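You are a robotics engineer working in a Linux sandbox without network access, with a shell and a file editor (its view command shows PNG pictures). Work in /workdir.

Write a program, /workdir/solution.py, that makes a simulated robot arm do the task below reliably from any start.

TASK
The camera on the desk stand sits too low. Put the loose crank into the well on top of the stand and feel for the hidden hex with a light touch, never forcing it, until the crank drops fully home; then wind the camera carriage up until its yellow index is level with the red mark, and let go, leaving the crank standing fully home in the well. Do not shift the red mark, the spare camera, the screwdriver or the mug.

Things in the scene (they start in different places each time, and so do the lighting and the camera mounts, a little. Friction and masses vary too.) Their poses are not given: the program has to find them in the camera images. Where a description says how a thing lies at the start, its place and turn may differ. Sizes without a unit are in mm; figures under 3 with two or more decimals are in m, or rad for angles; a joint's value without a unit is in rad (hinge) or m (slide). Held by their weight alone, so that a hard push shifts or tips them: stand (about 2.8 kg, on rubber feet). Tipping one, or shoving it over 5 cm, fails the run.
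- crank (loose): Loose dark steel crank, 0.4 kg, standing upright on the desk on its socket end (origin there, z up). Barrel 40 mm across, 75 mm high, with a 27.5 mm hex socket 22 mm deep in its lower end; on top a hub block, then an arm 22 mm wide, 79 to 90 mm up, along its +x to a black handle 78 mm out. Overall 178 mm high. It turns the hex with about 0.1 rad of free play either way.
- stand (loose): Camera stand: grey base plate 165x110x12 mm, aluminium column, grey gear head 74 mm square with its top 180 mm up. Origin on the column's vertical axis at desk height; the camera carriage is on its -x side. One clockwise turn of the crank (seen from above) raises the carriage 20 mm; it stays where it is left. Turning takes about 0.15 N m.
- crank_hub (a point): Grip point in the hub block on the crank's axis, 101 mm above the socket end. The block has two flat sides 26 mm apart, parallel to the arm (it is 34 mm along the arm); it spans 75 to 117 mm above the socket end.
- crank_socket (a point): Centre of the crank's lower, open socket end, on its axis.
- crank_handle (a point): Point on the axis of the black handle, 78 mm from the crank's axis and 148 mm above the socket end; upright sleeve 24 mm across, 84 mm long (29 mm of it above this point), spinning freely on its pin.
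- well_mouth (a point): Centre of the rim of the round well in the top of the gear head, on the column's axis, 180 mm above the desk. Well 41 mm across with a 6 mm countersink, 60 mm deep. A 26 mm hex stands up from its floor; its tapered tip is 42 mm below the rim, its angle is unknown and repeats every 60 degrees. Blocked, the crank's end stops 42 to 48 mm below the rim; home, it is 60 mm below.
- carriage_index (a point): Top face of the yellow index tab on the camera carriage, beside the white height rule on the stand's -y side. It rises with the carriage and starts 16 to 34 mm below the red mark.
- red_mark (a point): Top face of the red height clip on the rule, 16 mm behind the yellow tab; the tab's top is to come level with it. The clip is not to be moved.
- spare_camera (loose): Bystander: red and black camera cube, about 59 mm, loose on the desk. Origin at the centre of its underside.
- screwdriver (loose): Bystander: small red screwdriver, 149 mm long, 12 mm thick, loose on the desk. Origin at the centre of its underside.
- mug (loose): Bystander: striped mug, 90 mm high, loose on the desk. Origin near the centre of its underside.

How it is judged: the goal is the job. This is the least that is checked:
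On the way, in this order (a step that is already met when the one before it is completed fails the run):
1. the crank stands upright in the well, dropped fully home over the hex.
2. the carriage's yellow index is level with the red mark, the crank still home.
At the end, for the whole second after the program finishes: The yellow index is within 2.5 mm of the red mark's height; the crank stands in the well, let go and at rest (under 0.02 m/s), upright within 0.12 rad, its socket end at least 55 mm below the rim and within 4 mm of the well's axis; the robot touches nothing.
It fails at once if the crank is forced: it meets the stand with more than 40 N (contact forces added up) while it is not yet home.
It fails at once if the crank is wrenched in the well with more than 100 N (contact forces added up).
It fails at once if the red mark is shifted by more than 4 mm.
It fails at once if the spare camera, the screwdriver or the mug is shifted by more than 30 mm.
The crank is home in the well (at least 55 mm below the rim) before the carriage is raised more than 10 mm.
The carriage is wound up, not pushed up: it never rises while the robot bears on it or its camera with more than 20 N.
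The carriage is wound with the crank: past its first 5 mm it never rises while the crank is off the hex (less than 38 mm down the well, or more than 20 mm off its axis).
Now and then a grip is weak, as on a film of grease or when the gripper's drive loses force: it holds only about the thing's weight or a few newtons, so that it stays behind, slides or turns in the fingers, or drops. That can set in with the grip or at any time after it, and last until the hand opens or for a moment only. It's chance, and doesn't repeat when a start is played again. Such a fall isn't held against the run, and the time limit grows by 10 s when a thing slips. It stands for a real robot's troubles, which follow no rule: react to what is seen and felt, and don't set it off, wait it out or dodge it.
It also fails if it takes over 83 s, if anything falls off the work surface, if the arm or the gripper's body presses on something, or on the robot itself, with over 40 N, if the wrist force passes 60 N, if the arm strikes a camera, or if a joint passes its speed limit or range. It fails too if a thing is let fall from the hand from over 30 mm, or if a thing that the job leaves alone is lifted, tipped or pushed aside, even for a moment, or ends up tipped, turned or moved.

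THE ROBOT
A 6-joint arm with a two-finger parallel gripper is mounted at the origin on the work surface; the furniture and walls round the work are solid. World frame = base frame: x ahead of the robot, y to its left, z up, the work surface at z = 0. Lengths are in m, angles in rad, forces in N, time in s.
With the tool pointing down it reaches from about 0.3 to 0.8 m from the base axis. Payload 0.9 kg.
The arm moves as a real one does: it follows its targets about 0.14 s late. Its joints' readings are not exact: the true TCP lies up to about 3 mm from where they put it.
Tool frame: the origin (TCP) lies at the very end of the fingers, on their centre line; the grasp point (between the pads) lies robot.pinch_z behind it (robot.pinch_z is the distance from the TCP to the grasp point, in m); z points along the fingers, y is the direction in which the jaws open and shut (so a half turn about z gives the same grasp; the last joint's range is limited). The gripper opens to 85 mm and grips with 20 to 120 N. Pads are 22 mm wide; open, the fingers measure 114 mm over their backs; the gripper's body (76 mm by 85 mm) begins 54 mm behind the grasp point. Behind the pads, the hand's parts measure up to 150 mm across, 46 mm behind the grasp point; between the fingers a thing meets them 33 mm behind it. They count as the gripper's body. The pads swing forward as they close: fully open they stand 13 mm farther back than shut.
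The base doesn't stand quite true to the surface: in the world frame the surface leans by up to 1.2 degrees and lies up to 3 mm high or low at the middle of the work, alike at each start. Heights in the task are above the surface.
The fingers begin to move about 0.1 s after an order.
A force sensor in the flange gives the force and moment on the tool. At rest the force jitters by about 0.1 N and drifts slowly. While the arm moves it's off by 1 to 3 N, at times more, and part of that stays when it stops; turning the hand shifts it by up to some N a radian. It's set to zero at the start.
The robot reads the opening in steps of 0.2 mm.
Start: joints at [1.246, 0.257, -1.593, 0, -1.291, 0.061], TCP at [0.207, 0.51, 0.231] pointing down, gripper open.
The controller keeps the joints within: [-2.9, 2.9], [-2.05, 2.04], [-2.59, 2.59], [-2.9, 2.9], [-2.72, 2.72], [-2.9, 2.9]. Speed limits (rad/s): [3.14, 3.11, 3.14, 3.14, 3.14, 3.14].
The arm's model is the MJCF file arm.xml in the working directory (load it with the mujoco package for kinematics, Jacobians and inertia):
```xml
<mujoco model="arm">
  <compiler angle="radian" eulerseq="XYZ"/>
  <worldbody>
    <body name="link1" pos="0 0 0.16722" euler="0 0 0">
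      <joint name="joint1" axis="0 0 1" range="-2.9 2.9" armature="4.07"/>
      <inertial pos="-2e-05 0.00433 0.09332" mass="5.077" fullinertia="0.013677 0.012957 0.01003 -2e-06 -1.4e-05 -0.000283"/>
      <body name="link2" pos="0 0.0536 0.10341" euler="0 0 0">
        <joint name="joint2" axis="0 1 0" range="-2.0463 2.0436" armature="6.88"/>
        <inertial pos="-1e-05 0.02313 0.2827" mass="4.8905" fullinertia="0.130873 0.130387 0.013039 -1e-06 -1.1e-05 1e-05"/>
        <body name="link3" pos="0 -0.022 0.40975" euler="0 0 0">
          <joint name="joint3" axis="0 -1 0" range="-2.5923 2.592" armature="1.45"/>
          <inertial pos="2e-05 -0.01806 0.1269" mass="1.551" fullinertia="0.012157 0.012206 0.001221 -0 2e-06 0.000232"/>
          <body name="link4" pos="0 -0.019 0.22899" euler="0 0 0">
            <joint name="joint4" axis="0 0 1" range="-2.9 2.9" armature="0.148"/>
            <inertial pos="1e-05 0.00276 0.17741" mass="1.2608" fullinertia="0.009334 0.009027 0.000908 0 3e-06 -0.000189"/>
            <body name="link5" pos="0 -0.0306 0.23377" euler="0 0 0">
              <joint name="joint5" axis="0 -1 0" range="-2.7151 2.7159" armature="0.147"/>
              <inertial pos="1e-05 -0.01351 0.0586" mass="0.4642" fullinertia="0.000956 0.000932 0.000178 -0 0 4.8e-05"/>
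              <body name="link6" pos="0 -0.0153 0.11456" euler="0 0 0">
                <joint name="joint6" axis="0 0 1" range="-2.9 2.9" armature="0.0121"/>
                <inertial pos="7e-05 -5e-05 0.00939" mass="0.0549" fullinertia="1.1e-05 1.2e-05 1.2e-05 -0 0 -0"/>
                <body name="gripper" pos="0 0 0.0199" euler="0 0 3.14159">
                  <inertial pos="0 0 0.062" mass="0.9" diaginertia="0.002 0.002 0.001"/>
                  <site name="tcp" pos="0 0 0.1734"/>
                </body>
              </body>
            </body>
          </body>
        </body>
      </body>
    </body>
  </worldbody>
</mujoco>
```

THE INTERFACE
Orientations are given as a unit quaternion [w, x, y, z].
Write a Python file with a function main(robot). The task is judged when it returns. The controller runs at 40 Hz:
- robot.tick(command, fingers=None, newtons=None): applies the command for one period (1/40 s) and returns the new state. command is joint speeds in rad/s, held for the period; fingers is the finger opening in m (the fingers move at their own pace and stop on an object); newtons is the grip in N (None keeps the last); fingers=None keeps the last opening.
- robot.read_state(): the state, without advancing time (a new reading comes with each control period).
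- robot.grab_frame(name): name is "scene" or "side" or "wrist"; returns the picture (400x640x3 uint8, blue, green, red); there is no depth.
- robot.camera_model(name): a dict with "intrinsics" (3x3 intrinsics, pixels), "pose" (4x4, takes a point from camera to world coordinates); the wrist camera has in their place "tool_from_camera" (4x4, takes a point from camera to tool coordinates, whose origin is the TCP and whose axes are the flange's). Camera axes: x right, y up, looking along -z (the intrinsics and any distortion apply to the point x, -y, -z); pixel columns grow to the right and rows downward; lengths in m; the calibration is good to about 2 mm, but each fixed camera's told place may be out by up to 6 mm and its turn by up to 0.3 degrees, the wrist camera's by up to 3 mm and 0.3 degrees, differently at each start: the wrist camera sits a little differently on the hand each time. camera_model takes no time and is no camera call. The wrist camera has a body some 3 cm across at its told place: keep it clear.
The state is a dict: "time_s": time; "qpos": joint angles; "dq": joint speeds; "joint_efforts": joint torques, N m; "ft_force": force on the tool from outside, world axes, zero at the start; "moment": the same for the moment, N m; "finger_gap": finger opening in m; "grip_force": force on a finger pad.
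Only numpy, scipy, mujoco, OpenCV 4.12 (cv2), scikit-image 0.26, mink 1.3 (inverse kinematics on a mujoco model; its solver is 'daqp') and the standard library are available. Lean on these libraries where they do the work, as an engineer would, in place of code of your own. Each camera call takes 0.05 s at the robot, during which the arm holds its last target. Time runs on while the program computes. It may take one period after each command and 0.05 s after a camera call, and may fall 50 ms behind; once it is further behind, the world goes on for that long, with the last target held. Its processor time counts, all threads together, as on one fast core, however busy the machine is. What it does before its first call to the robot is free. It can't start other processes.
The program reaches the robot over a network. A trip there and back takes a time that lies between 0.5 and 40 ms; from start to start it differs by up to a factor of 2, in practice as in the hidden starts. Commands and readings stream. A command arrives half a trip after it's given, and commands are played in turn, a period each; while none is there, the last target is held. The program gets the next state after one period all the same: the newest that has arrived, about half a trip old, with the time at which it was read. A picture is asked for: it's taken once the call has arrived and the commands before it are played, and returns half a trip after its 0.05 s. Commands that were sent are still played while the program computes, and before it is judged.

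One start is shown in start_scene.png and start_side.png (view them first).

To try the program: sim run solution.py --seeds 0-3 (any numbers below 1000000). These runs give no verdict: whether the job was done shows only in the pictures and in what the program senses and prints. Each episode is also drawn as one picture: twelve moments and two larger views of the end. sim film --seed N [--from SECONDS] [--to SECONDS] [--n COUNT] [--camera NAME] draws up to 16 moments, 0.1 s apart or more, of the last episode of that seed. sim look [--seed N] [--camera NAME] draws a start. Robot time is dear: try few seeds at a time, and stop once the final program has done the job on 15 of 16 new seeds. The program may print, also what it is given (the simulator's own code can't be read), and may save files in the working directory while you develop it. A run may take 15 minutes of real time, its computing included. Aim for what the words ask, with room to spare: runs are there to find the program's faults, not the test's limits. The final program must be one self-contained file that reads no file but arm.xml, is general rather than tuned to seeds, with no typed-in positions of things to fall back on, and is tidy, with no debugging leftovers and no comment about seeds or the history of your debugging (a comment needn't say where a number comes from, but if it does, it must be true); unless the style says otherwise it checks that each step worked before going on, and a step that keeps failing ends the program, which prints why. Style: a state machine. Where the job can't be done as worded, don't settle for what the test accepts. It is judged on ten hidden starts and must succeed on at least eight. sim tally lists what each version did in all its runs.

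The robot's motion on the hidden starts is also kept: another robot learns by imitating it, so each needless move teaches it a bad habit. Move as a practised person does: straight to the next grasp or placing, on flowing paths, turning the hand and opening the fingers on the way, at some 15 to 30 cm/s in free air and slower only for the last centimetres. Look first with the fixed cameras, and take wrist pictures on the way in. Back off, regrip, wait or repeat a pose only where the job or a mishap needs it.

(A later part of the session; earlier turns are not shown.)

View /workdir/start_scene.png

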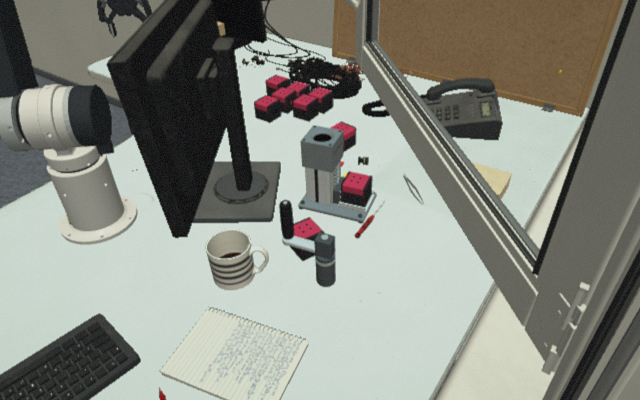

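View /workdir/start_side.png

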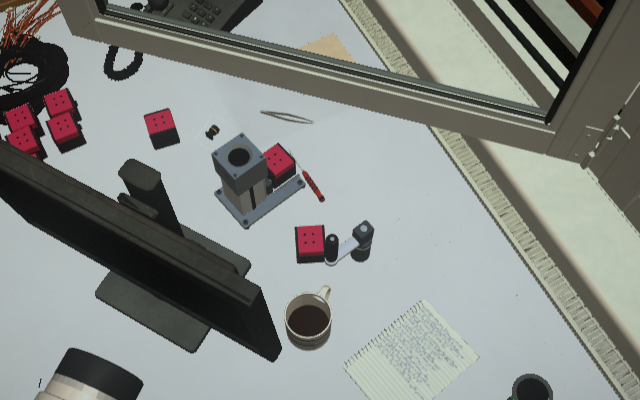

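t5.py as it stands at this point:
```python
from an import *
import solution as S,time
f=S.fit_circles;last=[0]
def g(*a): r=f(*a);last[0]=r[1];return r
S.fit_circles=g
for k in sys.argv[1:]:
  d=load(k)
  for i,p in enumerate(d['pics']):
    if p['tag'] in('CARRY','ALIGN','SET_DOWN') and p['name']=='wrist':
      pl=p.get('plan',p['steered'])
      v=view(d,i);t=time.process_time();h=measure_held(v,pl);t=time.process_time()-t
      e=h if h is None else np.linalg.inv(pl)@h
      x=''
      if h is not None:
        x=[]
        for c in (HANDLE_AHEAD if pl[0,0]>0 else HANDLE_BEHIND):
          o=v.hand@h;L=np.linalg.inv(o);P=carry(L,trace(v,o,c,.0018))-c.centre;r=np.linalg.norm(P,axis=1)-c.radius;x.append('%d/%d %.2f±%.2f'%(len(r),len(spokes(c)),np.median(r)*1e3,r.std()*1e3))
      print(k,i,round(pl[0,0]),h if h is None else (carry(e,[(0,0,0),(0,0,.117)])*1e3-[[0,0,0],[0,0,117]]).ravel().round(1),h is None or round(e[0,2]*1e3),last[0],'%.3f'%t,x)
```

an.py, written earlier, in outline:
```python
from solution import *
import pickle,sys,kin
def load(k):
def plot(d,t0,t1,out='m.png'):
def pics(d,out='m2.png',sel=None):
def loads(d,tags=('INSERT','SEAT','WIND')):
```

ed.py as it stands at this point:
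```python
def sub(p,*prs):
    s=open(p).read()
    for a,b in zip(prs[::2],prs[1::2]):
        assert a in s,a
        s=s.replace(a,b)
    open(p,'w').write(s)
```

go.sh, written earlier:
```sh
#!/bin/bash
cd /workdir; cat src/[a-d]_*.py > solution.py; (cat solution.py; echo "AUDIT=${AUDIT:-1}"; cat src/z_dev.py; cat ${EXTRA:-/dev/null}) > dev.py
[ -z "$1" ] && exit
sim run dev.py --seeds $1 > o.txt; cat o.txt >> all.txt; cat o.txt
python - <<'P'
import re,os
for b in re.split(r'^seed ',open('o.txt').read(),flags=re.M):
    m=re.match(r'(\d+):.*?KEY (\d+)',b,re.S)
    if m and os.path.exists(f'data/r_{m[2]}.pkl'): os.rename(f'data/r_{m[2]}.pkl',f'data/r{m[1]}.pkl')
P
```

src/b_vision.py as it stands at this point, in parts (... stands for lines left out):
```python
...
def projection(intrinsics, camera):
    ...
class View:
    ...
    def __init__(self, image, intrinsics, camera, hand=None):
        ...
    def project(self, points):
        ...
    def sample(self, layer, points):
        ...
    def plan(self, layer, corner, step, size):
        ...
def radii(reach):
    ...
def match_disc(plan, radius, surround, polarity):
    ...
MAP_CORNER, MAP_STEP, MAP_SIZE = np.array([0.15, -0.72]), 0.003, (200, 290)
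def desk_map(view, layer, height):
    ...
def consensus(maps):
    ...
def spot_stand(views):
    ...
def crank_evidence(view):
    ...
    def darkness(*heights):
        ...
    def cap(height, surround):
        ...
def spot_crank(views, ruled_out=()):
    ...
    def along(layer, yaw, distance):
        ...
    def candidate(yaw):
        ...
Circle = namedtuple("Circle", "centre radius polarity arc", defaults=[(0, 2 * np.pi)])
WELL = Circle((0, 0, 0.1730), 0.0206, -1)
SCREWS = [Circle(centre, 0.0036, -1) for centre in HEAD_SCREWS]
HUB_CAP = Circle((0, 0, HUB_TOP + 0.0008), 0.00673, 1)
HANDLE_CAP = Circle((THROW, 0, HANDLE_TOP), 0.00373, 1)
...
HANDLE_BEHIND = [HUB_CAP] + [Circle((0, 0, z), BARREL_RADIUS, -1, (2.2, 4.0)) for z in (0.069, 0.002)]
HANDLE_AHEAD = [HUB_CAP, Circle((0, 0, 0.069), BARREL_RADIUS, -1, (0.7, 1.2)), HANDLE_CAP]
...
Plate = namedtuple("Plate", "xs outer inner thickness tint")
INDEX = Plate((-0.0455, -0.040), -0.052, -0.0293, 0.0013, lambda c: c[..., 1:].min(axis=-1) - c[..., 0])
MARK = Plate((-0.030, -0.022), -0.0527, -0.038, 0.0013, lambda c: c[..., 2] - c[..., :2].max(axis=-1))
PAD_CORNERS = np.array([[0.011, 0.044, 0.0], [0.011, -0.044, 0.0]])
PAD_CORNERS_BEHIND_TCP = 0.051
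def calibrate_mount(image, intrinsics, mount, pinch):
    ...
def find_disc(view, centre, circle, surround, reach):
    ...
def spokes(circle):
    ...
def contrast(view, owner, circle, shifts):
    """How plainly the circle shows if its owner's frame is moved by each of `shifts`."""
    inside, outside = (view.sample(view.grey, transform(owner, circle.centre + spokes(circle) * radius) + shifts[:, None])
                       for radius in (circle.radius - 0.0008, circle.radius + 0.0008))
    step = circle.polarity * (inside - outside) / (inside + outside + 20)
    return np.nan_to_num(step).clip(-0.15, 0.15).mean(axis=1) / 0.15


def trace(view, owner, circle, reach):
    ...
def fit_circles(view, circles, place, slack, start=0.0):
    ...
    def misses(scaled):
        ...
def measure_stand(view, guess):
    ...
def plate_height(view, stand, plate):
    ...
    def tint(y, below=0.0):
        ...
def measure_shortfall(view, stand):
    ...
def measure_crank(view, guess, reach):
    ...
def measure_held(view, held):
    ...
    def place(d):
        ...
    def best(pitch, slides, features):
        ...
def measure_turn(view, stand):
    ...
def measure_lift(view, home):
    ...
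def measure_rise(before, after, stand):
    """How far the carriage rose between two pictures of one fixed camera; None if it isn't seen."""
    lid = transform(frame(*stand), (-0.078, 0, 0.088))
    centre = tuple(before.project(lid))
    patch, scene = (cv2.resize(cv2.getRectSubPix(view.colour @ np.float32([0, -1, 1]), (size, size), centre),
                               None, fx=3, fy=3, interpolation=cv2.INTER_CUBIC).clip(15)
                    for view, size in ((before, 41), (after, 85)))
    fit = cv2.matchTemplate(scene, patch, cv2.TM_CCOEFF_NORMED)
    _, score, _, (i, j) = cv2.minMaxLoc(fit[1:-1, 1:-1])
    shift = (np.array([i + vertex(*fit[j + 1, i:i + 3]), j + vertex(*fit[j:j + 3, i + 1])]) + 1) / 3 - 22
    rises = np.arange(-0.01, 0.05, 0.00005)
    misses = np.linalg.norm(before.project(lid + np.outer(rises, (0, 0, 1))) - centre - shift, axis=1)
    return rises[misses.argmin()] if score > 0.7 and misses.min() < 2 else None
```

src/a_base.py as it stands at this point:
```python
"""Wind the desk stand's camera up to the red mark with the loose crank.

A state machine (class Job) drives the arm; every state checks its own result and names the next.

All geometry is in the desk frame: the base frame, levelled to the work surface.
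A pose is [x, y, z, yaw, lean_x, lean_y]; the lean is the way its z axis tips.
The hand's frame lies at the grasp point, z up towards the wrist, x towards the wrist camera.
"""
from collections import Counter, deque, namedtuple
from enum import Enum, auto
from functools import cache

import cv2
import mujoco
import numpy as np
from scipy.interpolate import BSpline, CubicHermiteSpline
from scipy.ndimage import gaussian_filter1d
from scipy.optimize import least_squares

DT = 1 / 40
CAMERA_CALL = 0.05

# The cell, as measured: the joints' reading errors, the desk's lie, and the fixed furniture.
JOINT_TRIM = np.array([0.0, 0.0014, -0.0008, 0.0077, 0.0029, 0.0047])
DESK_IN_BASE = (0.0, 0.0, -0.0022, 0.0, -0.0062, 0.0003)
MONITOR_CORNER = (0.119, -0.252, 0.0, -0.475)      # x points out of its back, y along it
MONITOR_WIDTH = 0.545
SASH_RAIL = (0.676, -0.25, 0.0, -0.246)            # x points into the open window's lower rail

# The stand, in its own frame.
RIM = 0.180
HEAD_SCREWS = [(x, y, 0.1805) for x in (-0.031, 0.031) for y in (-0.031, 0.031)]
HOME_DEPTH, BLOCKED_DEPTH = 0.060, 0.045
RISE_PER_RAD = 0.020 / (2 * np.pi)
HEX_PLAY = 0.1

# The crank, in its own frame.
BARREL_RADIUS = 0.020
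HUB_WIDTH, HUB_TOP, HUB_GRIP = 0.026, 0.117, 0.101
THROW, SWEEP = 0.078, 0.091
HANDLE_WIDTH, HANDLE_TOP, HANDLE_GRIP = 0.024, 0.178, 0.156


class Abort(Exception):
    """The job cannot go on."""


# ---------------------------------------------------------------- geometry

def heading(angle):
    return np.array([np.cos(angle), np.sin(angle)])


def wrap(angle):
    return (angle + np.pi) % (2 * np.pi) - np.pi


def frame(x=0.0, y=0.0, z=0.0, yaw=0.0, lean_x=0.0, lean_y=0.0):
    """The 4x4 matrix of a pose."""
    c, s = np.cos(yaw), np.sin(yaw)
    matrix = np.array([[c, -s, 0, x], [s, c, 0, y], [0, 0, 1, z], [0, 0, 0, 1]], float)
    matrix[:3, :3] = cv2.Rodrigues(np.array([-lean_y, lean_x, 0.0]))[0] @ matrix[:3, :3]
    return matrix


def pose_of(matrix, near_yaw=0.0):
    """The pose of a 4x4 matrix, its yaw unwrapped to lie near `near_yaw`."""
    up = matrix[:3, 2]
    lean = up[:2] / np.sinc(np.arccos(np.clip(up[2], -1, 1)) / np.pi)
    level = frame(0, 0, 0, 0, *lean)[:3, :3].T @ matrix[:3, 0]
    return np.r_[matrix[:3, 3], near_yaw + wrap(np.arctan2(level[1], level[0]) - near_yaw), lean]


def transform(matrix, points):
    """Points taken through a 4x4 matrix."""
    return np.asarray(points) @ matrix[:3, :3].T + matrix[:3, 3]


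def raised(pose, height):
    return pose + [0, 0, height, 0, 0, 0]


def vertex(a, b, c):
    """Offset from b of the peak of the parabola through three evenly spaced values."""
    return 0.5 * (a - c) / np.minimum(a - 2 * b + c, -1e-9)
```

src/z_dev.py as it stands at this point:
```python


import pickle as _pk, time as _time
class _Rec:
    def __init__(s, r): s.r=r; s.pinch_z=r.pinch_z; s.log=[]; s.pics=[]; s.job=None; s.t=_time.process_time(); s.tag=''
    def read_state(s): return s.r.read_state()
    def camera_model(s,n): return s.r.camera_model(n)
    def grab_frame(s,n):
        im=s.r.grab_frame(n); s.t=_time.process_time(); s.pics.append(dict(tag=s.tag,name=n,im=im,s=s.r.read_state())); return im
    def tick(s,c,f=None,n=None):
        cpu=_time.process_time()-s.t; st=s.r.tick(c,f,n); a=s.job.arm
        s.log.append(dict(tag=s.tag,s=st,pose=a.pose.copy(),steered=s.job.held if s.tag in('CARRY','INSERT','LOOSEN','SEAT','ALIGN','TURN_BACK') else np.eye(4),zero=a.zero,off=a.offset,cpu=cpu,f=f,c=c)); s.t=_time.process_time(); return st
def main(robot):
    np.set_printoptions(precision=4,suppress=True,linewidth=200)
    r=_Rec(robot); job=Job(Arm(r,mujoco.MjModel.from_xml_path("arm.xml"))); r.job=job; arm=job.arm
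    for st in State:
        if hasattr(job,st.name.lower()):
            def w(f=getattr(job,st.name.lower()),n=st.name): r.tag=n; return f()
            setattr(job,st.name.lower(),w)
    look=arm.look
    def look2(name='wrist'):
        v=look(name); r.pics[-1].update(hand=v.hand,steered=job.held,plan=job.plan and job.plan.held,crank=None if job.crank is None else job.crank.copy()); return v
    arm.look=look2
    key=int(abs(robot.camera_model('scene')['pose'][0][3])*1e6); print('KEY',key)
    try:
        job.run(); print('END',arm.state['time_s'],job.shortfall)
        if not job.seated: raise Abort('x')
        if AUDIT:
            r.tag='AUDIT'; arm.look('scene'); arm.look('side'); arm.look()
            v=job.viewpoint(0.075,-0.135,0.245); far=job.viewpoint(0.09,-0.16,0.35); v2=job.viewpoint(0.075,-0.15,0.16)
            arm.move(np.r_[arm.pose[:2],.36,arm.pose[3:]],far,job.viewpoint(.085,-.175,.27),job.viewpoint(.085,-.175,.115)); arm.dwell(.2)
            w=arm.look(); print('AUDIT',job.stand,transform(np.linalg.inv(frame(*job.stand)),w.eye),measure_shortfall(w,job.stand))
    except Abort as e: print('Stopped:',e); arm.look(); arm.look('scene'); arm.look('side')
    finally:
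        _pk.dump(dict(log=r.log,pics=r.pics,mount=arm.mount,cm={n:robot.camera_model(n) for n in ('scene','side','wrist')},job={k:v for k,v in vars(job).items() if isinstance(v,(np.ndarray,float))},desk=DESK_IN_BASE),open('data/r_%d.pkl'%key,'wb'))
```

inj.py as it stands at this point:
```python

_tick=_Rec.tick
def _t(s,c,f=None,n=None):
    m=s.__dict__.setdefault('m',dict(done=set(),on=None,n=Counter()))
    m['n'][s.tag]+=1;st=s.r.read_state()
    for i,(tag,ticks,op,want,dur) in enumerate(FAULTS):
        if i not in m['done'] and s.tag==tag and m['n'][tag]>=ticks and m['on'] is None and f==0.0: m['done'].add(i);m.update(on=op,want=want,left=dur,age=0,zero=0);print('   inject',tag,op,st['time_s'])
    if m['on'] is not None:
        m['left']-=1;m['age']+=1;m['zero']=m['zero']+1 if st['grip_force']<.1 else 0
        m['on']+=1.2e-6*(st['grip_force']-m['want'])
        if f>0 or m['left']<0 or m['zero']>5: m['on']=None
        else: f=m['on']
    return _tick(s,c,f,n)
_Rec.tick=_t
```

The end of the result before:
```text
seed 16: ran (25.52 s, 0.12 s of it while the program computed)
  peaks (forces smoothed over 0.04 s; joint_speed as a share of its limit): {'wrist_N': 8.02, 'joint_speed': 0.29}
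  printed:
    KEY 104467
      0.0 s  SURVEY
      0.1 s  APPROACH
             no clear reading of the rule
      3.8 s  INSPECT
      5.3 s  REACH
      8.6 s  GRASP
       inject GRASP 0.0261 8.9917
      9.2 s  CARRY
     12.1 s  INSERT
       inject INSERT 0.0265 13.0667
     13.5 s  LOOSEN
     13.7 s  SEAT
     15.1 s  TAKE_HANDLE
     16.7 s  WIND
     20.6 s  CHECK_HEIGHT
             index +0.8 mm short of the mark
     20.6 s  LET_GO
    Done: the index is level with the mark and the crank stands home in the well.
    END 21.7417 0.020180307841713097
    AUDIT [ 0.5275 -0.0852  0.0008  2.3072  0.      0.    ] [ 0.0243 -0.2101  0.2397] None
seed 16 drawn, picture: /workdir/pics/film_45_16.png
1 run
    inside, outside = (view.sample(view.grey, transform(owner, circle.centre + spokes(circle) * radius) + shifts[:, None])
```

```bash
cd /workdir && python t5.py 16 | cut -c1-90; python an.py 16 8.3 21.7 CARRY SEAT LET_GO AUDIT CHECK_HEIGHT; python - <<'E'
from an import *
for k in (9,16):
    d=load(k);o=loads(d,('WIND',))
    m=max(o,key=lambda x:x[4]);print(k,'%.1f'%m[1],m[2],m[3],'%.0f'%m[4], 'Fz',min(x[2][2] for x in o).round(1),max(x[2][2] for x in o).round(1))
E
```

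View /workdir/m.png

View /workdir/m2.png

```text
16 9 -1 [ 0.4 -0.  -0.3  0.  -0.  -0.3] -4 [1.  0.9 1. ] 0.041 ['24/24 -0.04±0.08', '19/20
16 10 -1 [ 0.4 -0.  -0.2 -0.1 -0.  -0.2] -4 [1.   0.95 0.95] 0.036 ['24/24 -0.04±0.09', '2
cpu [0.019, 0.033, 0.035, 0.035, 0.037, 0.043, 0.052, 0.118] 0.0011340374999999625
9 18.4 [ 3.92  1.61 -2.22] [0.54 0.33 0.32] 54 Fz -6.3 5.7
16 19.7 [ 3.64 -3.16 -2.51] [ 0.5  -0.    0.39] 55 Fz -6.0 5.6
```

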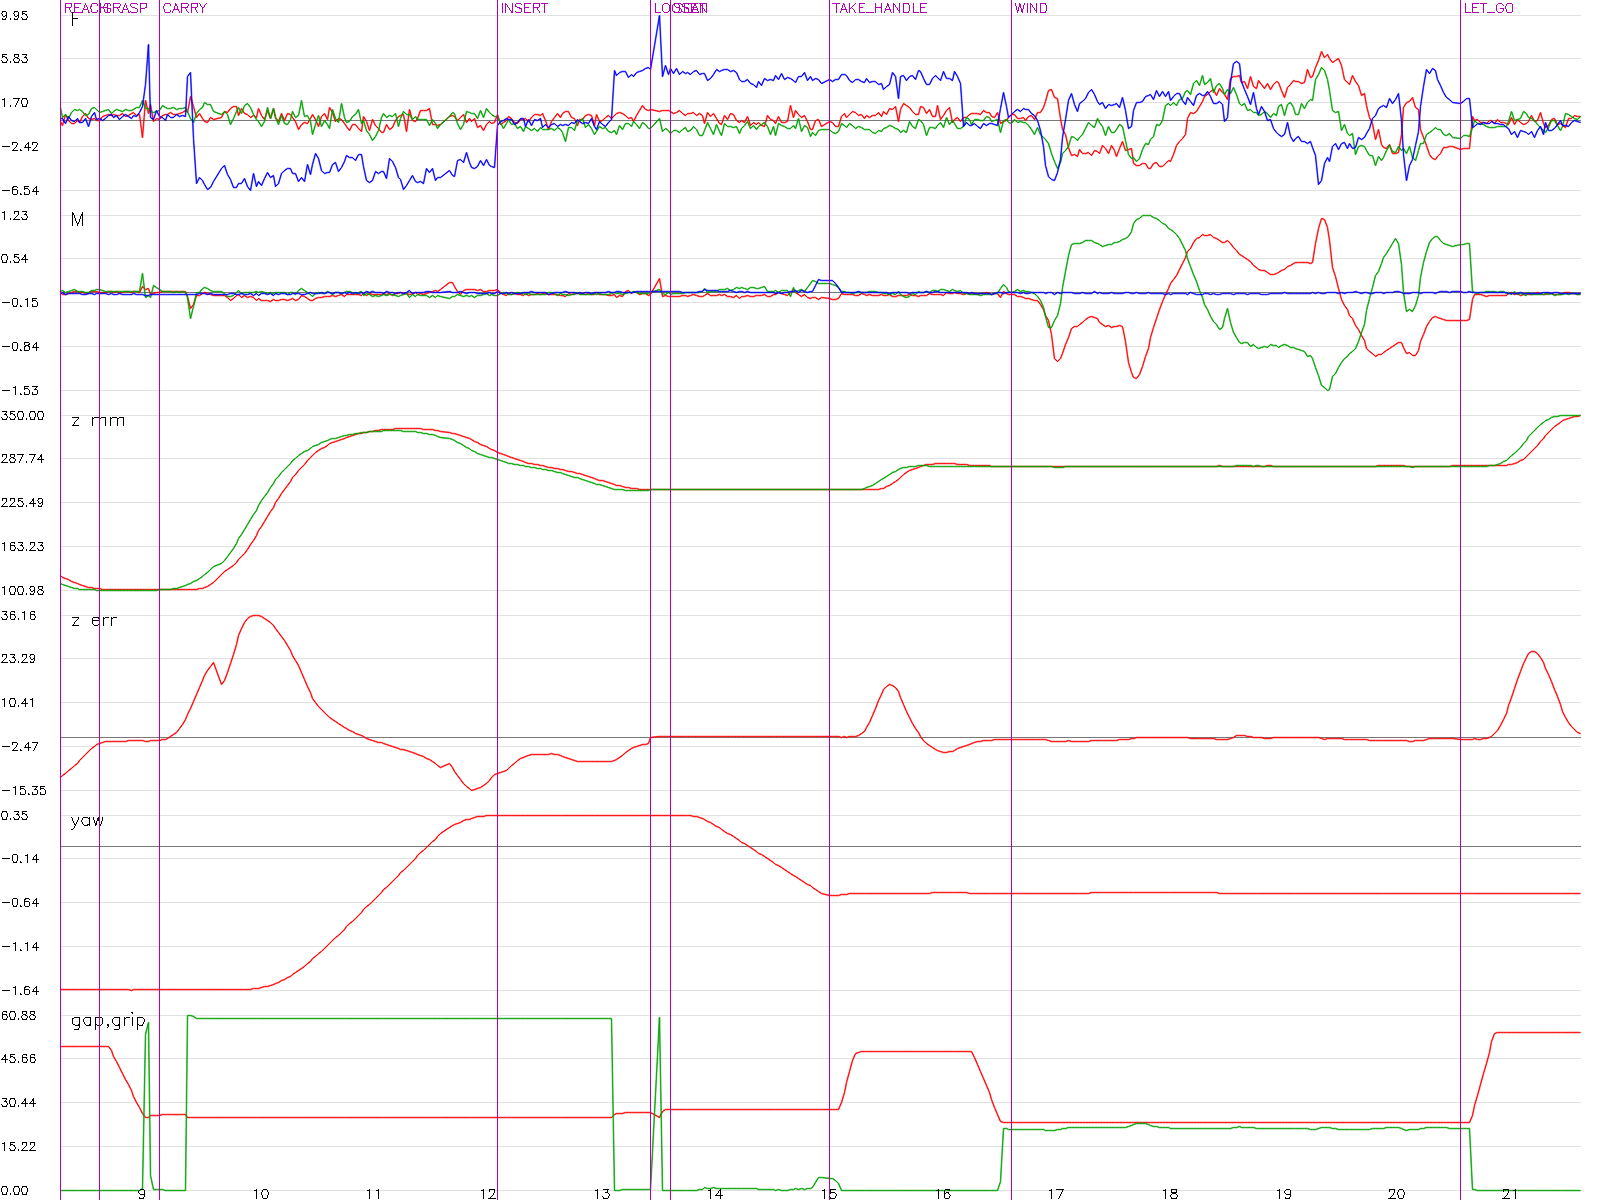

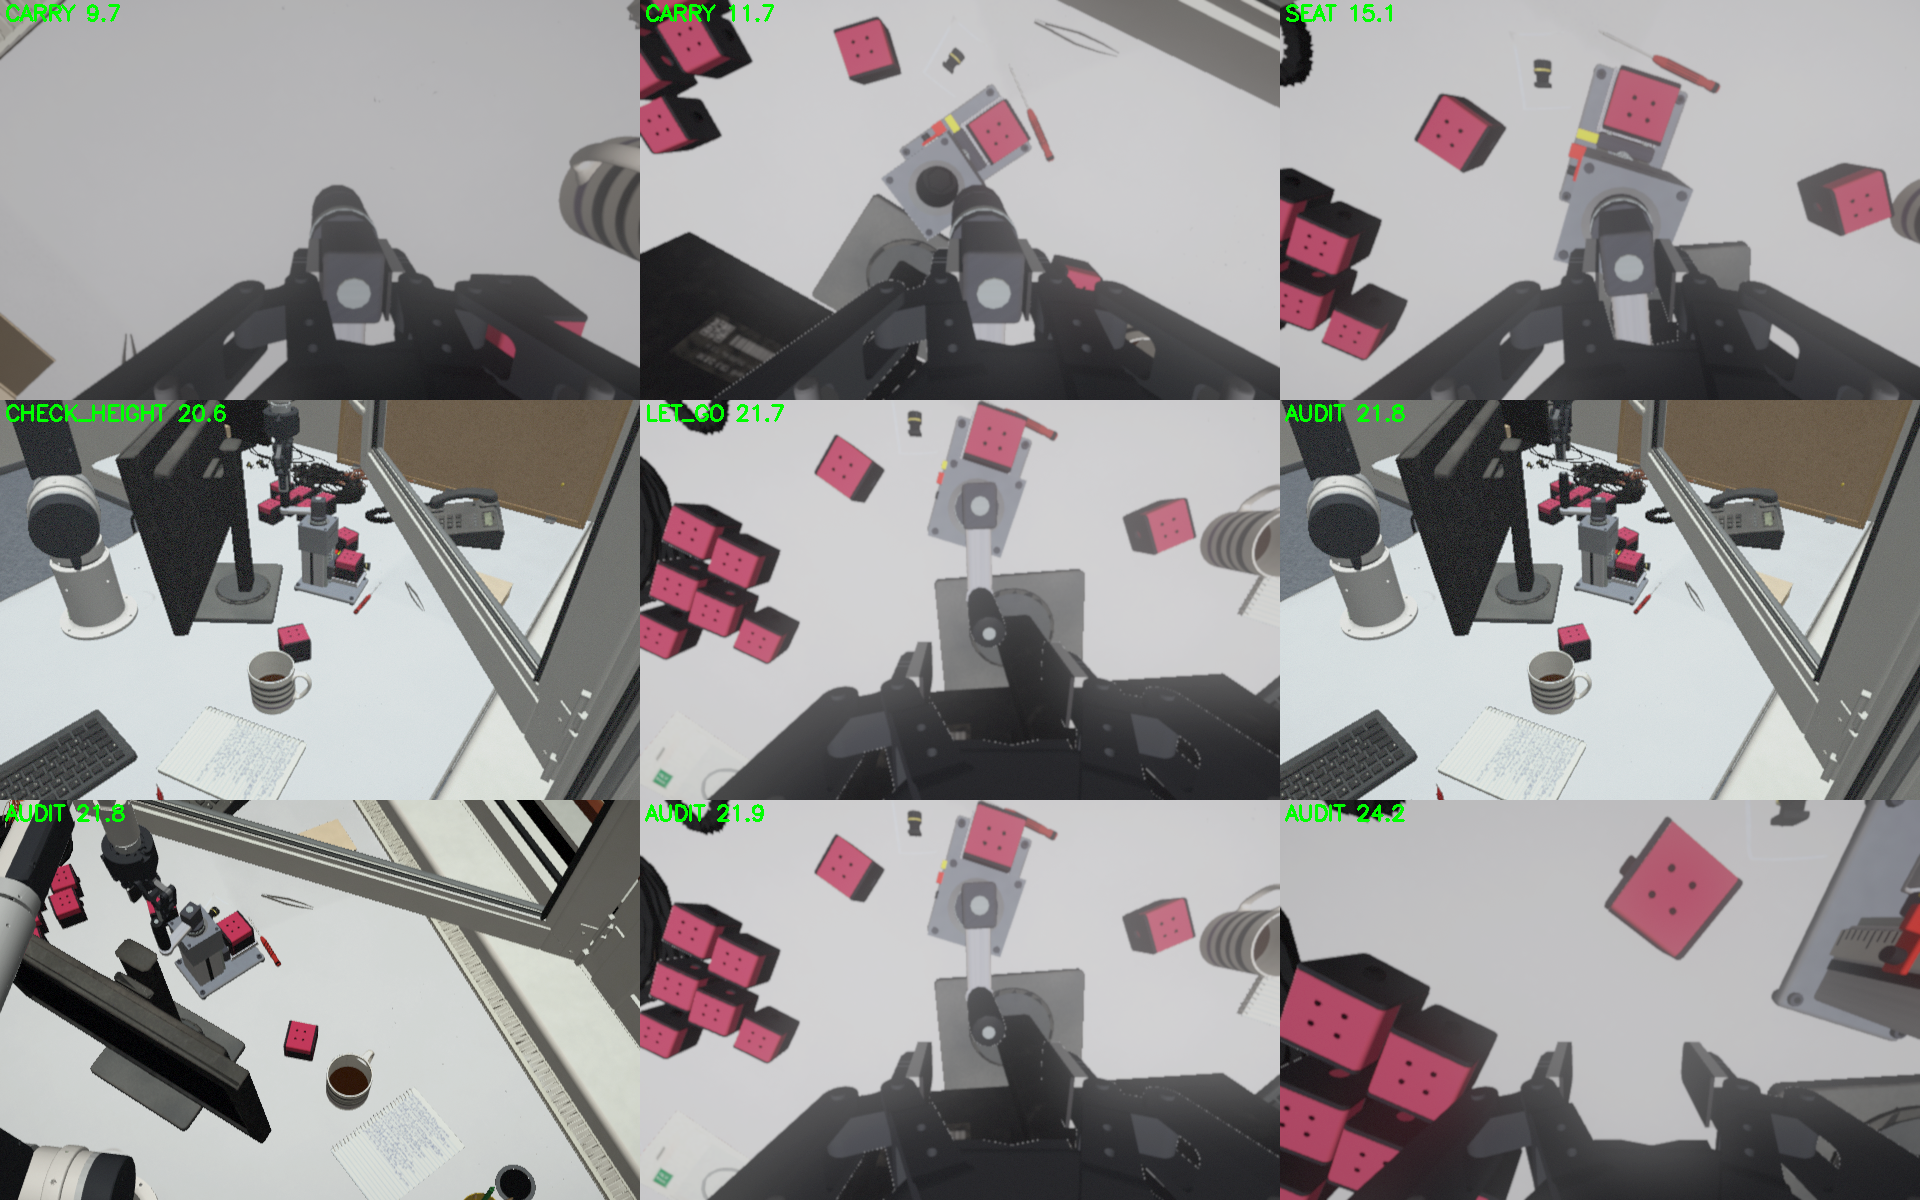

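```bash
cd /workdir && cat > t6.py <<'E'
from an import *
rows=[]
for k in (16,9,8,7,12,2):
    d=load(k);st=d['job']['stand']
    I=[i for i,p in enumerate(d['pics']) if p['name']=='scene' and p['tag'] in('SEAT','LOOSEN','CHECK_HEIGHT')]
    for i in range(3,7):
        h=plate_height(view(d,i),st,INDEX)
        if h:break
    sf=d['job']['shortfall'];print(k,h,h+sf)
    r=[]
    for i,up in ((I[0],0),(I[-1],sf)):
        v=view(d,i);c=v.project(carry(frame(*st),(-.078,0,.085))).astype(int)
        im=cv2.resize(d['pics'][i]['im'][c[1]-30:c[1]+30,c[0]-30:c[0]+30],None,fx=5,fy=5,interpolation=cv2.INTER_CUBIC)
        for z in (.03,-.02):
          P=v.project(carry(frame(*st),[(x,y,h+up+z) for x,y in((-.105,-.028),(-.05,-.028),(-.05,.028),(-.105,.028))]))
          cv2.polylines(im,[((P-c+30.5)*5).astype(np.int32)],True,(0,255,0),1)
        r.append(im)
    rows.append(np.vstack(r))
cv2.imwrite('m.png',np.hstack(rows))
E
python t6.py
```

View /workdir/m.png

```text
16 0.05636798241578589 0.07654829025749899
9 0.05614475239532585 0.08286839782934527
8 0.05791087714421639 0.07597454041367593
7 0.0537261260227803 0.0744010198804495
12 0.05420598663205079 0.08456531094111189
2 0.05753636381142187 0.08275178689540164
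```

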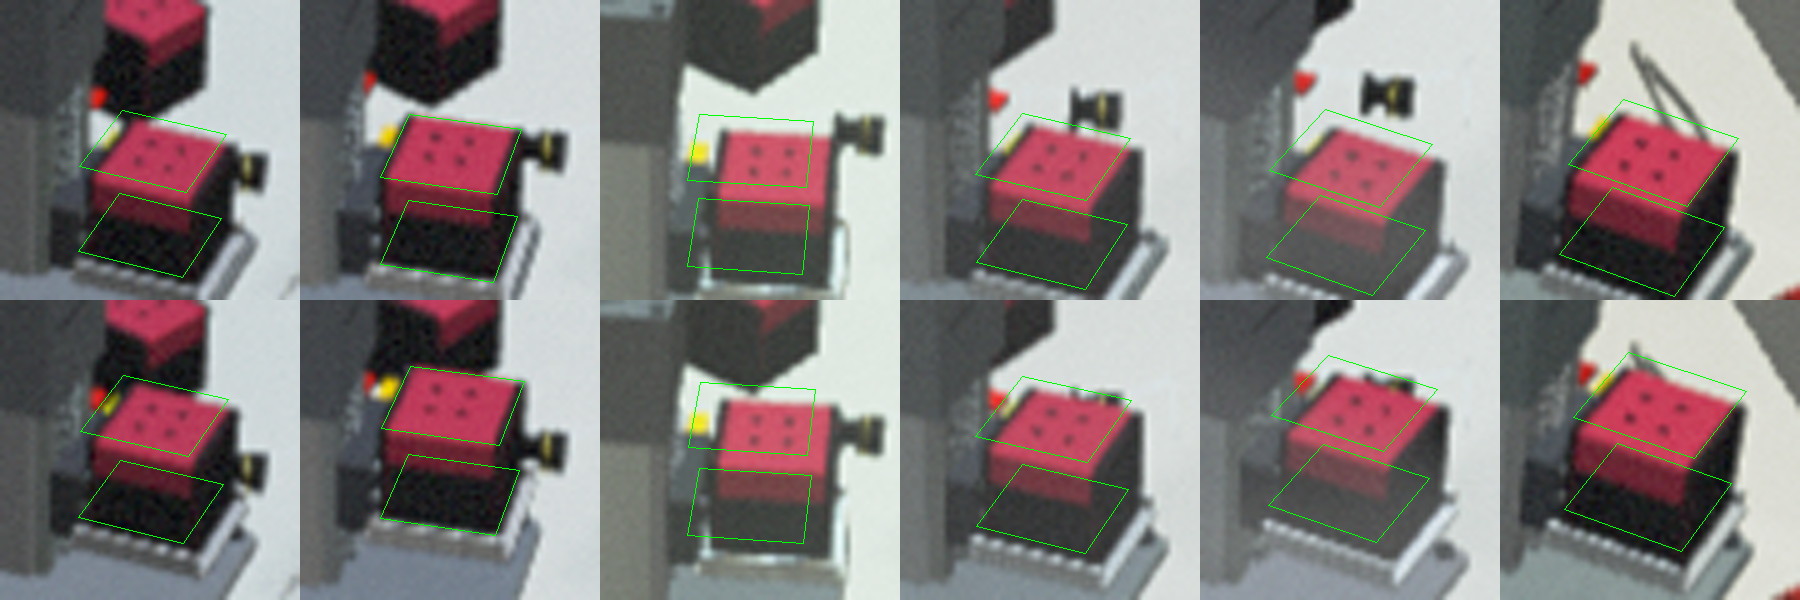

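```bash
cd /workdir && python - <<'E'
from an import *
for k in (16,9,7,12):
    d=load(k);st=d['job']['stand'];W=[l for l in d['log'] if l['tag']=='WIND'];G=[l for l in d['log'] if l['tag']=='LET_GO']
    A=np.unwrap([np.arctan2(*(l['act']-st)[1::-1]) for l in W+G[:6]]);P=np.unwrap([np.arctan2(*(l['pose']-st)[1::-1]) for l in W])
    i=[i for i,p in enumerate(d['pics']) if p['tag']=='LET_GO'][0];y=measure_turn(view(d,i),st)
    S=[l for l in d['log'] if l['tag']=='SEAT']
    I=[i for i,p in enumerate(d['pics']) if p['name']=='scene' and p['tag'] in('SEAT','LOOSEN','CHECK_HEIGHT','AUDIT')]
    print(k,'need %.2f'%(d['job']['shortfall']/RISE_PER_RAD),'cmd %.2f act %.2f later %.2f'%(P[0]-P[-1],A[0]-A[len(W)-1],A[0]-A[-1]),'crank-hand %.2f'%wrap(y-A[-1]),[round(measure_rise(view(d,I[0]),view(d,j),st)/RISE_PER_RAD,2) for j in I[1:]], np.array([l['w'][5] for l in S[-8:]]))
    print(np.array([(np.cross(l['act'][:3]-st[:3],l['w'][:3])[2]) for l in W[:40:2]]), (A[0]-A[:40:2]))
E
```

```text
16 need 6.34 cmd 6.45 act 6.44 later 6.45 crank-hand 0.05 [np.float64(6.09), np.float64(6.09)] [0.03 0.02 0.01 0.03 0.02 0.12 0.21 0.2 ]
[0.   0.01 0.   0.02 0.09 0.07 0.07 0.12 0.24 0.24 0.27 0.25 0.24 0.23 0.23 0.19 0.18 0.24 0.23 0.21] [0.   0.   0.   0.   0.01 0.02 0.04 0.06 0.1  0.16 0.23 0.31 0.41 0.51 0.61 0.72 0.82 0.92 1.02 1.12]
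9 need 8.40 cmd 8.40 act 8.39 later 8.40 crank-hand 0.07 [np.float64(8.11)] [-0.01  0.02  0.01  0.02  0.02  0.11  0.2   0.18]
[-0.03 -0.03 -0.    0.    0.04  0.01  0.02  0.09  0.22  0.28  0.23  0.19  0.2   0.25  0.26  0.22  0.24  0.2   0.29  0.24] [ 0.   -0.   -0.    0.    0.01  0.02  0.04  0.07  0.1   0.15  0.22  0.3   0.4   0.5   0.6   0.71  0.81  0.91  1.02  1.12]
7 need 6.50 cmd 6.49 act 6.48 later 6.49 crank-hand -1.39 [np.float64(6.39), np.float64(6.39)] [0.01 0.   0.03 0.02 0.03 0.04 0.14 0.19]
[0.04 0.05 0.05 0.03 0.05 0.03 0.15 0.09 0.28 0.28 0.34 0.33 0.36 0.32 0.24 0.29 0.31 0.28 0.35 0.28] [0.   0.   0.   0.   0.   0.   0.01 0.04 0.08 0.14 0.21 0.29 0.39 0.49 0.6  0.7  0.8  0.91 1.01 1.11]
12 need 9.54 cmd 9.54 act 9.53 later 9.53 crank-hand 0.05 [np.float64(9.46), np.float64(9.46)] [0.03 0.03 0.05 0.06 0.04 0.09 0.17 0.2 ]
[ 0.02  0.02  0.02  0.02 -0.01  0.01  0.08  0.15  0.23  0.34  0.35  0.37  0.43  0.37  0.34  0.33  0.34  0.31  0.27  0.27] [ 0.    0.    0.    0.   -0.   -0.    0.01  0.03  0.07  0.12  0.19  0.27  0.36  0.45  0.55  0.66  0.76  0.86  0.96  1.07]
```

```bash
cd /workdir && cat > t7.py <<'E'
from an import *
def mr(before,after,stand,pt,size,floor,w):
    lid = transform(frame(*stand), pt)
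    centre = tuple(before.project(lid))
    patch, scene = (cv2.resize(cv2.getRectSubPix(view.colour @ np.float32(w), (size, size), centre),
                               None, fx=3, fy=3, interpolation=cv2.INTER_CUBIC).clip(floor)
                    for view, size in ((before, size), (after, size+44)))
    fit = cv2.matchTemplate(scene, patch, cv2.TM_CCOEFF_NORMED)
    _, score, _, (i, j) = cv2.minMaxLoc(fit[1:-1, 1:-1])
    shift = (np.array([i + vertex(*fit[j + 1, i:i + 3]), j + vertex(*fit[j:j + 3, i + 1])]) + 1) / 3 - 22
    rises = np.arange(-0.01, 0.05, 0.00005)
    misses = np.linalg.norm(before.project(lid + np.outer(rises, (0, 0, 1))) - centre - shift, axis=1)
    return rises[misses.argmin()],score,misses.min()
D=[]
for k in (16,9,8,7,12,2):
    d=load(k);I=[i for i,p in enumerate(d['pics']) if p['name']=='scene' and p['tag'] in('SEAT','LOOSEN','CHECK_HEIGHT')]
    D.append((view(d,I[0]),view(d,I[-1]),d['job']['stand'],d['job']['shortfall']))
for pt,size,floor,w in [((-.078,0,.088),41,15,[0,-1,1]),((-.082,0,.078),41,15,[0,-1,1]),((-.082,0,.078),31,15,[0,-1,1]),((-.082,0,.078),35,50,[0,-1,1]),((-.082,0,.07),21,0,[0,0,1]),((-.082,0,.07),25,0,[0,-1,1]),((-.082,.02,.06),21,0,[.3,.3,.4])]:
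    R=np.array([(sf-mr(a,b,st,pt,size,floor,w)[0],*mr(a,b,st,pt,size,floor,w)[1:]) for a,b,st,sf in D]);print(pt,size,floor,w,R[:,0]*1e3,R[:,1],R[:,2])
E
python t7.py
```

```text
(-0.078, 0, 0.088) 41 15 [0, -1, 1] [0.78 0.92 0.51 0.32 0.26 0.77] [0.82 0.9  1.   0.94 0.93 0.97] [0.01 0.03 0.05 0.03 0.09 0.11]
(-0.082, 0, 0.078) 41 15 [0, -1, 1] [ 0.18 -0.33  0.26  0.12 -0.04  0.52] [0.9  0.97 1.   0.94 0.94 0.97] [0.04 0.01 0.06 0.01 0.06 0.13]
(-0.082, 0, 0.078) 31 15 [0, -1, 1] [-0.57 -0.63  0.26  0.12 -0.04  0.37] [0.92 0.99 1.   0.92 0.96 0.99] [0.11 0.01 0.06 0.01 0.07 0.04]
(-0.082, 0, 0.078) 35 50 [0, -1, 1] [-0.57 -0.63  0.26  0.07 -0.14  0.32] [0.93 0.99 1.   0.92 0.95 0.98] [0.12 0.01 0.06 0.01 0.09 0.03]
(-0.082, 0, 0.07) 21 0 [0, 0, 1] [ 1.03 -0.18  0.16  0.72  1.51 -0.03] [0.98 1.   1.   0.96 0.85 0.99] [0.14 0.07 0.11 0.2  0.48 0.02]
(-0.082, 0, 0.07) 25 0 [0, -1, 1] [-1.07 -0.53 28.06 -0.18 -0.54  0.37] [0.98 1.   1.   0.98 0.96 1.  ] [ 0.35  0.03 19.94  0.22  0.38  0.07]
(-0.082, 0.02, 0.06) 21 0 [0.3, 0.3, 0.4] [-0.07  0.57  0.06 -0.03 -0.54  0.27] [0.99 0.99 1.   1.   0.99 1.  ] [0.13 0.16 0.15 0.07 0.16 0.01]
```

```bash
cd /workdir && cat >> t7.py <<'E'
print()
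def mr2(before,after,stand,pt,rad,floor):
    lid = transform(frame(*stand), pt)
    centre = tuple(before.project(lid))
    patch, scene = (cv2.resize(cv2.getRectSubPix(view.colour @ np.float32([0,-1,1]), (size, size), centre),
                               None, fx=3, fy=3, interpolation=cv2.INTER_CUBIC).clip(floor)
                    for view, size in ((before, 41), (after, 85)))
    _,lab=cv2.connectedComponents((patch>.35*np.percentile(patch,95)).astype(np.uint8))
    mask=cv2.dilate((lab==np.bincount(lab[lab>0]).argmax()).astype(np.float32),(radii(rad)<=rad).astype(np.uint8))
    fit = np.nan_to_num(cv2.matchTemplate(scene, patch, cv2.TM_CCOEFF_NORMED,mask=mask),posinf=0).clip(-1,1.01)
    _, score, _, (i, j) = cv2.minMaxLoc(fit[1:-1, 1:-1])
    shift = (np.array([i + vertex(*fit[j + 1, i:i + 3]), j + vertex(*fit[j:j + 3, i + 1])]) + 1) / 3 - 22
    rises = np.arange(-0.01, 0.05, 0.00005)
    misses = np.linalg.norm(before.project(lid + np.outer(rises, (0, 0, 1))) - centre - shift, axis=1)
    return rises[misses.argmin()],score,misses.min()
for a_ in [((-.082,0,.078),6,0),((-.082,0,.078),9,0),((-.082,0,.078),6,-99)]:
    R=np.array([(sf-mr2(a,b,st,*a_)[0],*mr2(a,b,st,*a_)[1:]) for a,b,st,sf in D]);print(a_,R[:,0]*1e3,R[:,1],R[:,2])
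for pt,size,floor,w in [((-.088,0.008,.075),33,15,[0,-1,1]),((-.085,0.005,.075),35,15,[0,-1,1]),((-.085,0.005,.075),37,15,[0,-1,1])]:
    R=np.array([(sf-mr(a,b,st,pt,size,floor,w)[0],*mr(a,b,st,pt,size,floor,w)[1:]) for a,b,st,sf in D]);print(pt,size,floor,w,R[:,0]*1e3,R[:,1],R[:,2])
E
python t7.py | tail -6
```

```text
((-0.082, 0, 0.078), 6, 0) [-0.67 -0.63  0.26  0.17 -0.04  0.52] [0.99 0.99 0.99 0.99 0.99 0.99] [0.1  0.02 0.06 0.01 0.06 0.13]
((-0.082, 0, 0.078), 9, 0) [-0.62 -0.63  0.26  0.17 -0.04  0.52] [0.99 0.99 1.   0.99 0.99 0.99] [0.13 0.02 0.06 0.02 0.08 0.13]
((-0.082, 0, 0.078), 6, -99) [-0.67 -0.63  0.31  0.17 -0.04  0.52] [0.99 0.99 0.99 0.99 0.99 0.99] [0.1  0.02 0.06 0.01 0.06 0.13]
(-0.088, 0.008, 0.075) 33 15 [0, -1, 1] [-0.62 -0.63  0.26  0.17 -0.04  0.37] [0.95 1.   1.   0.96 0.96 0.99] [0.1  0.04 0.08 0.01 0.04 0.02]
(-0.085, 0.005, 0.075) 35 15 [0, -1, 1] [-0.62 -0.68  0.26  0.12 -0.09  0.27] [0.93 1.   1.   0.94 0.97 0.98] [0.1  0.02 0.07 0.   0.06 0.04]
(-0.085, 0.005, 0.075) 37 15 [0, -1, 1] [-0.62 -0.63  0.26  0.12 -0.09  0.47] [0.93 0.99 1.   0.94 0.97 0.98] [0.1  0.01 0.07 0.   0.06 0.14]
```

```bash
cd /workdir && cat >> t7.py <<'E'
print()
for a,b,_,_ in D:
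    for v in (a,b): v.colour=255*(v.colour/255)**2.2
for a_ in [((-.082,0,.078),6,0),((-.082,0,.078),9,0)]:
    R=np.array([(sf-mr2(a,b,st,*a_)[0],*mr2(a,b,st,*a_)[1:]) for a,b,st,sf in D]);print(a_,R[:,0]*1e3,R[:,1],R[:,2])
for pt,size,floor,w in [((-.088,0.008,.075),33,15,[0,-1,1]),((-.085,0.005,.08),35,15,[0,-1,1]),((-.085,0.005,.08),35,25,[0,-1,1]),((-.085,0.005,.08),35,0,[0,-1,1])]:
    R=np.array([(sf-mr(a,b,st,pt,size,floor,w)[0],*mr(a,b,st,pt,size,floor,w)[1:]) for a,b,st,sf in D]);print(pt,size,floor,w,R[:,0]*1e3,R[:,1],R[:,2])
E
python t7.py | tail -6
```

```text
((-0.082, 0, 0.078), 6, 0) [-0.27 -0.03  0.21  0.27  0.16  0.32] [1.   1.   0.99 0.99 0.99 0.99] [0.01 0.01 0.06 0.01 0.01 0.07]
((-0.082, 0, 0.078), 9, 0) [-0.27 -0.03  0.21  0.32  0.16  0.32] [1.   1.   1.   1.   1.   0.99] [0.01 0.01 0.06 0.01 0.01 0.07]
(-0.088, 0.008, 0.075) 33 15 [0, -1, 1] [-0.22 -0.03  0.21  0.27  0.16  0.32] [0.96 1.   1.   0.95 0.97 0.99] [0.03 0.03 0.08 0.02 0.03 0.01]
(-0.085, 0.005, 0.08) 35 15 [0, -1, 1] [-0.17  0.12  0.26  0.37  0.26  0.42] [0.95 1.   1.   0.92 0.97 0.99] [0.02 0.03 0.07 0.01 0.02 0.02]
(-0.085, 0.005, 0.08) 35 25 [0, -1, 1] [-0.17  0.12  0.26  0.37  0.26  0.37] [0.95 1.   1.   0.92 0.97 0.99] [0.02 0.02 0.07 0.01 0.01 0.03]
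(-0.085, 0.005, 0.08) 35 0 [0, -1, 1] [-0.17  0.12  0.26  0.37  0.26  0.42] [0.95 1.   1.   0.92 0.96 0.99] [0.02 0.03 0.07 0.01 0.02 0.01]
```

```bash
cd /workdir && python - <<'E'
from ed import sub
sub('src/b_vision.py','''    lid = transform(frame(*stand), (-0.078, 0, 0.088))
    centre = tuple(before.project(lid))
    patch, scene = (cv2.resize(cv2.getRectSubPix(view.colour @ np.float32([0, -1, 1]), (size, size), centre),
                               None, fx=3, fy=3, interpolation=cv2.INTER_CUBIC).clip(15)
                    for view, size in ((before, 41), (after, 85)))
    fit = cv2.matchTemplate(scene, patch, cv2.TM_CCOEFF_NORMED)
''','''    lid = transform(frame(*stand), (-0.085, 0.005, 0.080))
    centre = tuple(before.project(lid))

    def redness(view, margin):
        light = (cv2.getRectSubPix(view.colour[..., 1:2], (35 + 2 * margin,) * 2, centre) / 255) ** GAMMA
        return cv2.resize(light, None, fx=3, fy=3, interpolation=cv2.INTER_CUBIC).clip(0.05)

    fit = cv2.matchTemplate(redness(after, 22), redness(before, 0), cv2.TM_CCOEFF_NORMED)
''','''        light = (cv2.getRectSubPix(view.colour[..., 1:2], (35 + 2 * margin,) * 2, centre) / 255) ** GAMMA
        return cv2.resize(light, None, fx=3, fy=3, interpolation=cv2.INTER_CUBIC).clip(0.05)
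''','''        red = (view.colour / 255) ** GAMMA @ np.float32([0, -1, 1])
        patch = cv2.getRectSubPix(red, (35 + 2 * margin,) * 2, centre)
        return cv2.resize(patch, None, fx=3, fy=3, interpolation=cv2.INTER_CUBIC).clip(0.05)
''','** 2.2','** GAMMA','''    inside, outside = (view.sample(view.grey, transform(owner, circle.centre + spokes(circle) * radius) + shifts[:, None])
                       for radius in (circle.radius - 0.0008, circle.radius + 0.0008))
''','''    rings = (transform(owner, circle.centre + spokes(circle) * (circle.radius + side)) for side in (-0.0008, 0.0008))
    inside, outside = (view.sample(view.grey, ring + shifts[:, None]) for ring in rings)
''')
sub('src/a_base.py','CAMERA_CALL = 0.05\n','CAMERA_CALL = 0.05\nGAMMA = 2.2\n')
sub('src/z_dev.py','job.viewpoint(.085,-.175,.27),job.viewpoint(.085,-.175,.115)','job.viewpoint(.085,-.175,.27),job.viewpoint(.085,-.15,.2),job.viewpoint(.085,-.145,.115)')
sub('inj.py',"m['on']+=1.2e-6*(st['grip_force']-m['want'])","m['on']+=1.2e-6*(st['grip_force']-m['want'])*(m['want']>0)","or m['zero']>5","or (m['zero']>5 and m['want']>0)")
E
./go.sh; python - <<'E'
from an import *
import time
for k in (16,9,8,7,12,2):
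    d=load(k);I=[i for i,p in enumerate(d['pics']) if p['name']=='scene' and p['tag'] in('SEAT','LOOSEN','CHECK_HEIGHT')]
    a,b=view(d,I[0]),view(d,I[-1]);t=time.process_time();print(k,(d['job']['shortfall']-measure_rise(a,b,d['job']['stand']))*1e3,time.process_time()-t)
E
(cat inj.py; echo "FAULTS=[('GRASP',1,0.0263,0,999),('INSERT',13,0.0268,0,8)]") > e1.py; EXTRA=e1.py AUDIT=1 ./go.sh 1
```

```text
16 -0.16969215828671613 0.011771631000000005
9 0.12364543401964176 0.006825953000000107
8 0.2636632694597192 0.00691615500000009
7 0.37489385766939154 0.0067980300000001215
12 0.25932430906133036 0.006072146000000167
2 0.41542308397998773 0.006386238000000155
seed 1: ran (27.22 s, 0.08 s of it while the program computed)
  peaks (forces smoothed over 0.04 s; joint_speed as a share of its limit): {'wrist_N': 9.45, 'joint_speed': 0.42}
  printed:
    KEY 124753
      0.0 s  SURVEY
      0.1 s  APPROACH
      6.4 s  GRASP
       inject GRASP 0.0263 6.9167
      7.1 s  CARRY
             the crank slid in the fingers as it was lifted
      7.7 s  SET_DOWN
      8.0 s  RIGHT
      8.2 s  REACH
     10.6 s  GRASP
     11.3 s  CARRY
     13.8 s  INSERT
       inject INSERT 0.0268 14.0917
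             the crank slipped into the well
     14.4 s  FIND_IN_WELL
     16.1 s  TAKE_HANDLE
     18.1 s  WIND
     22.1 s  CHECK_HEIGHT
             index +0.4 mm short of the mark
     22.1 s  LET_GO
    Done: the index is level with the mark and the crank stands home in the well.
    END 23.475 0.020893713496849584
    AUDIT [ 0.5061 -0.2383  0.0002  2.6702  0.      0.    ] [ 0.0236 -0.1778  0.2408] 0.0002045615656020433
seed 1 drawn, picture: /workdir/pics/film_46_1.png
1 run
```

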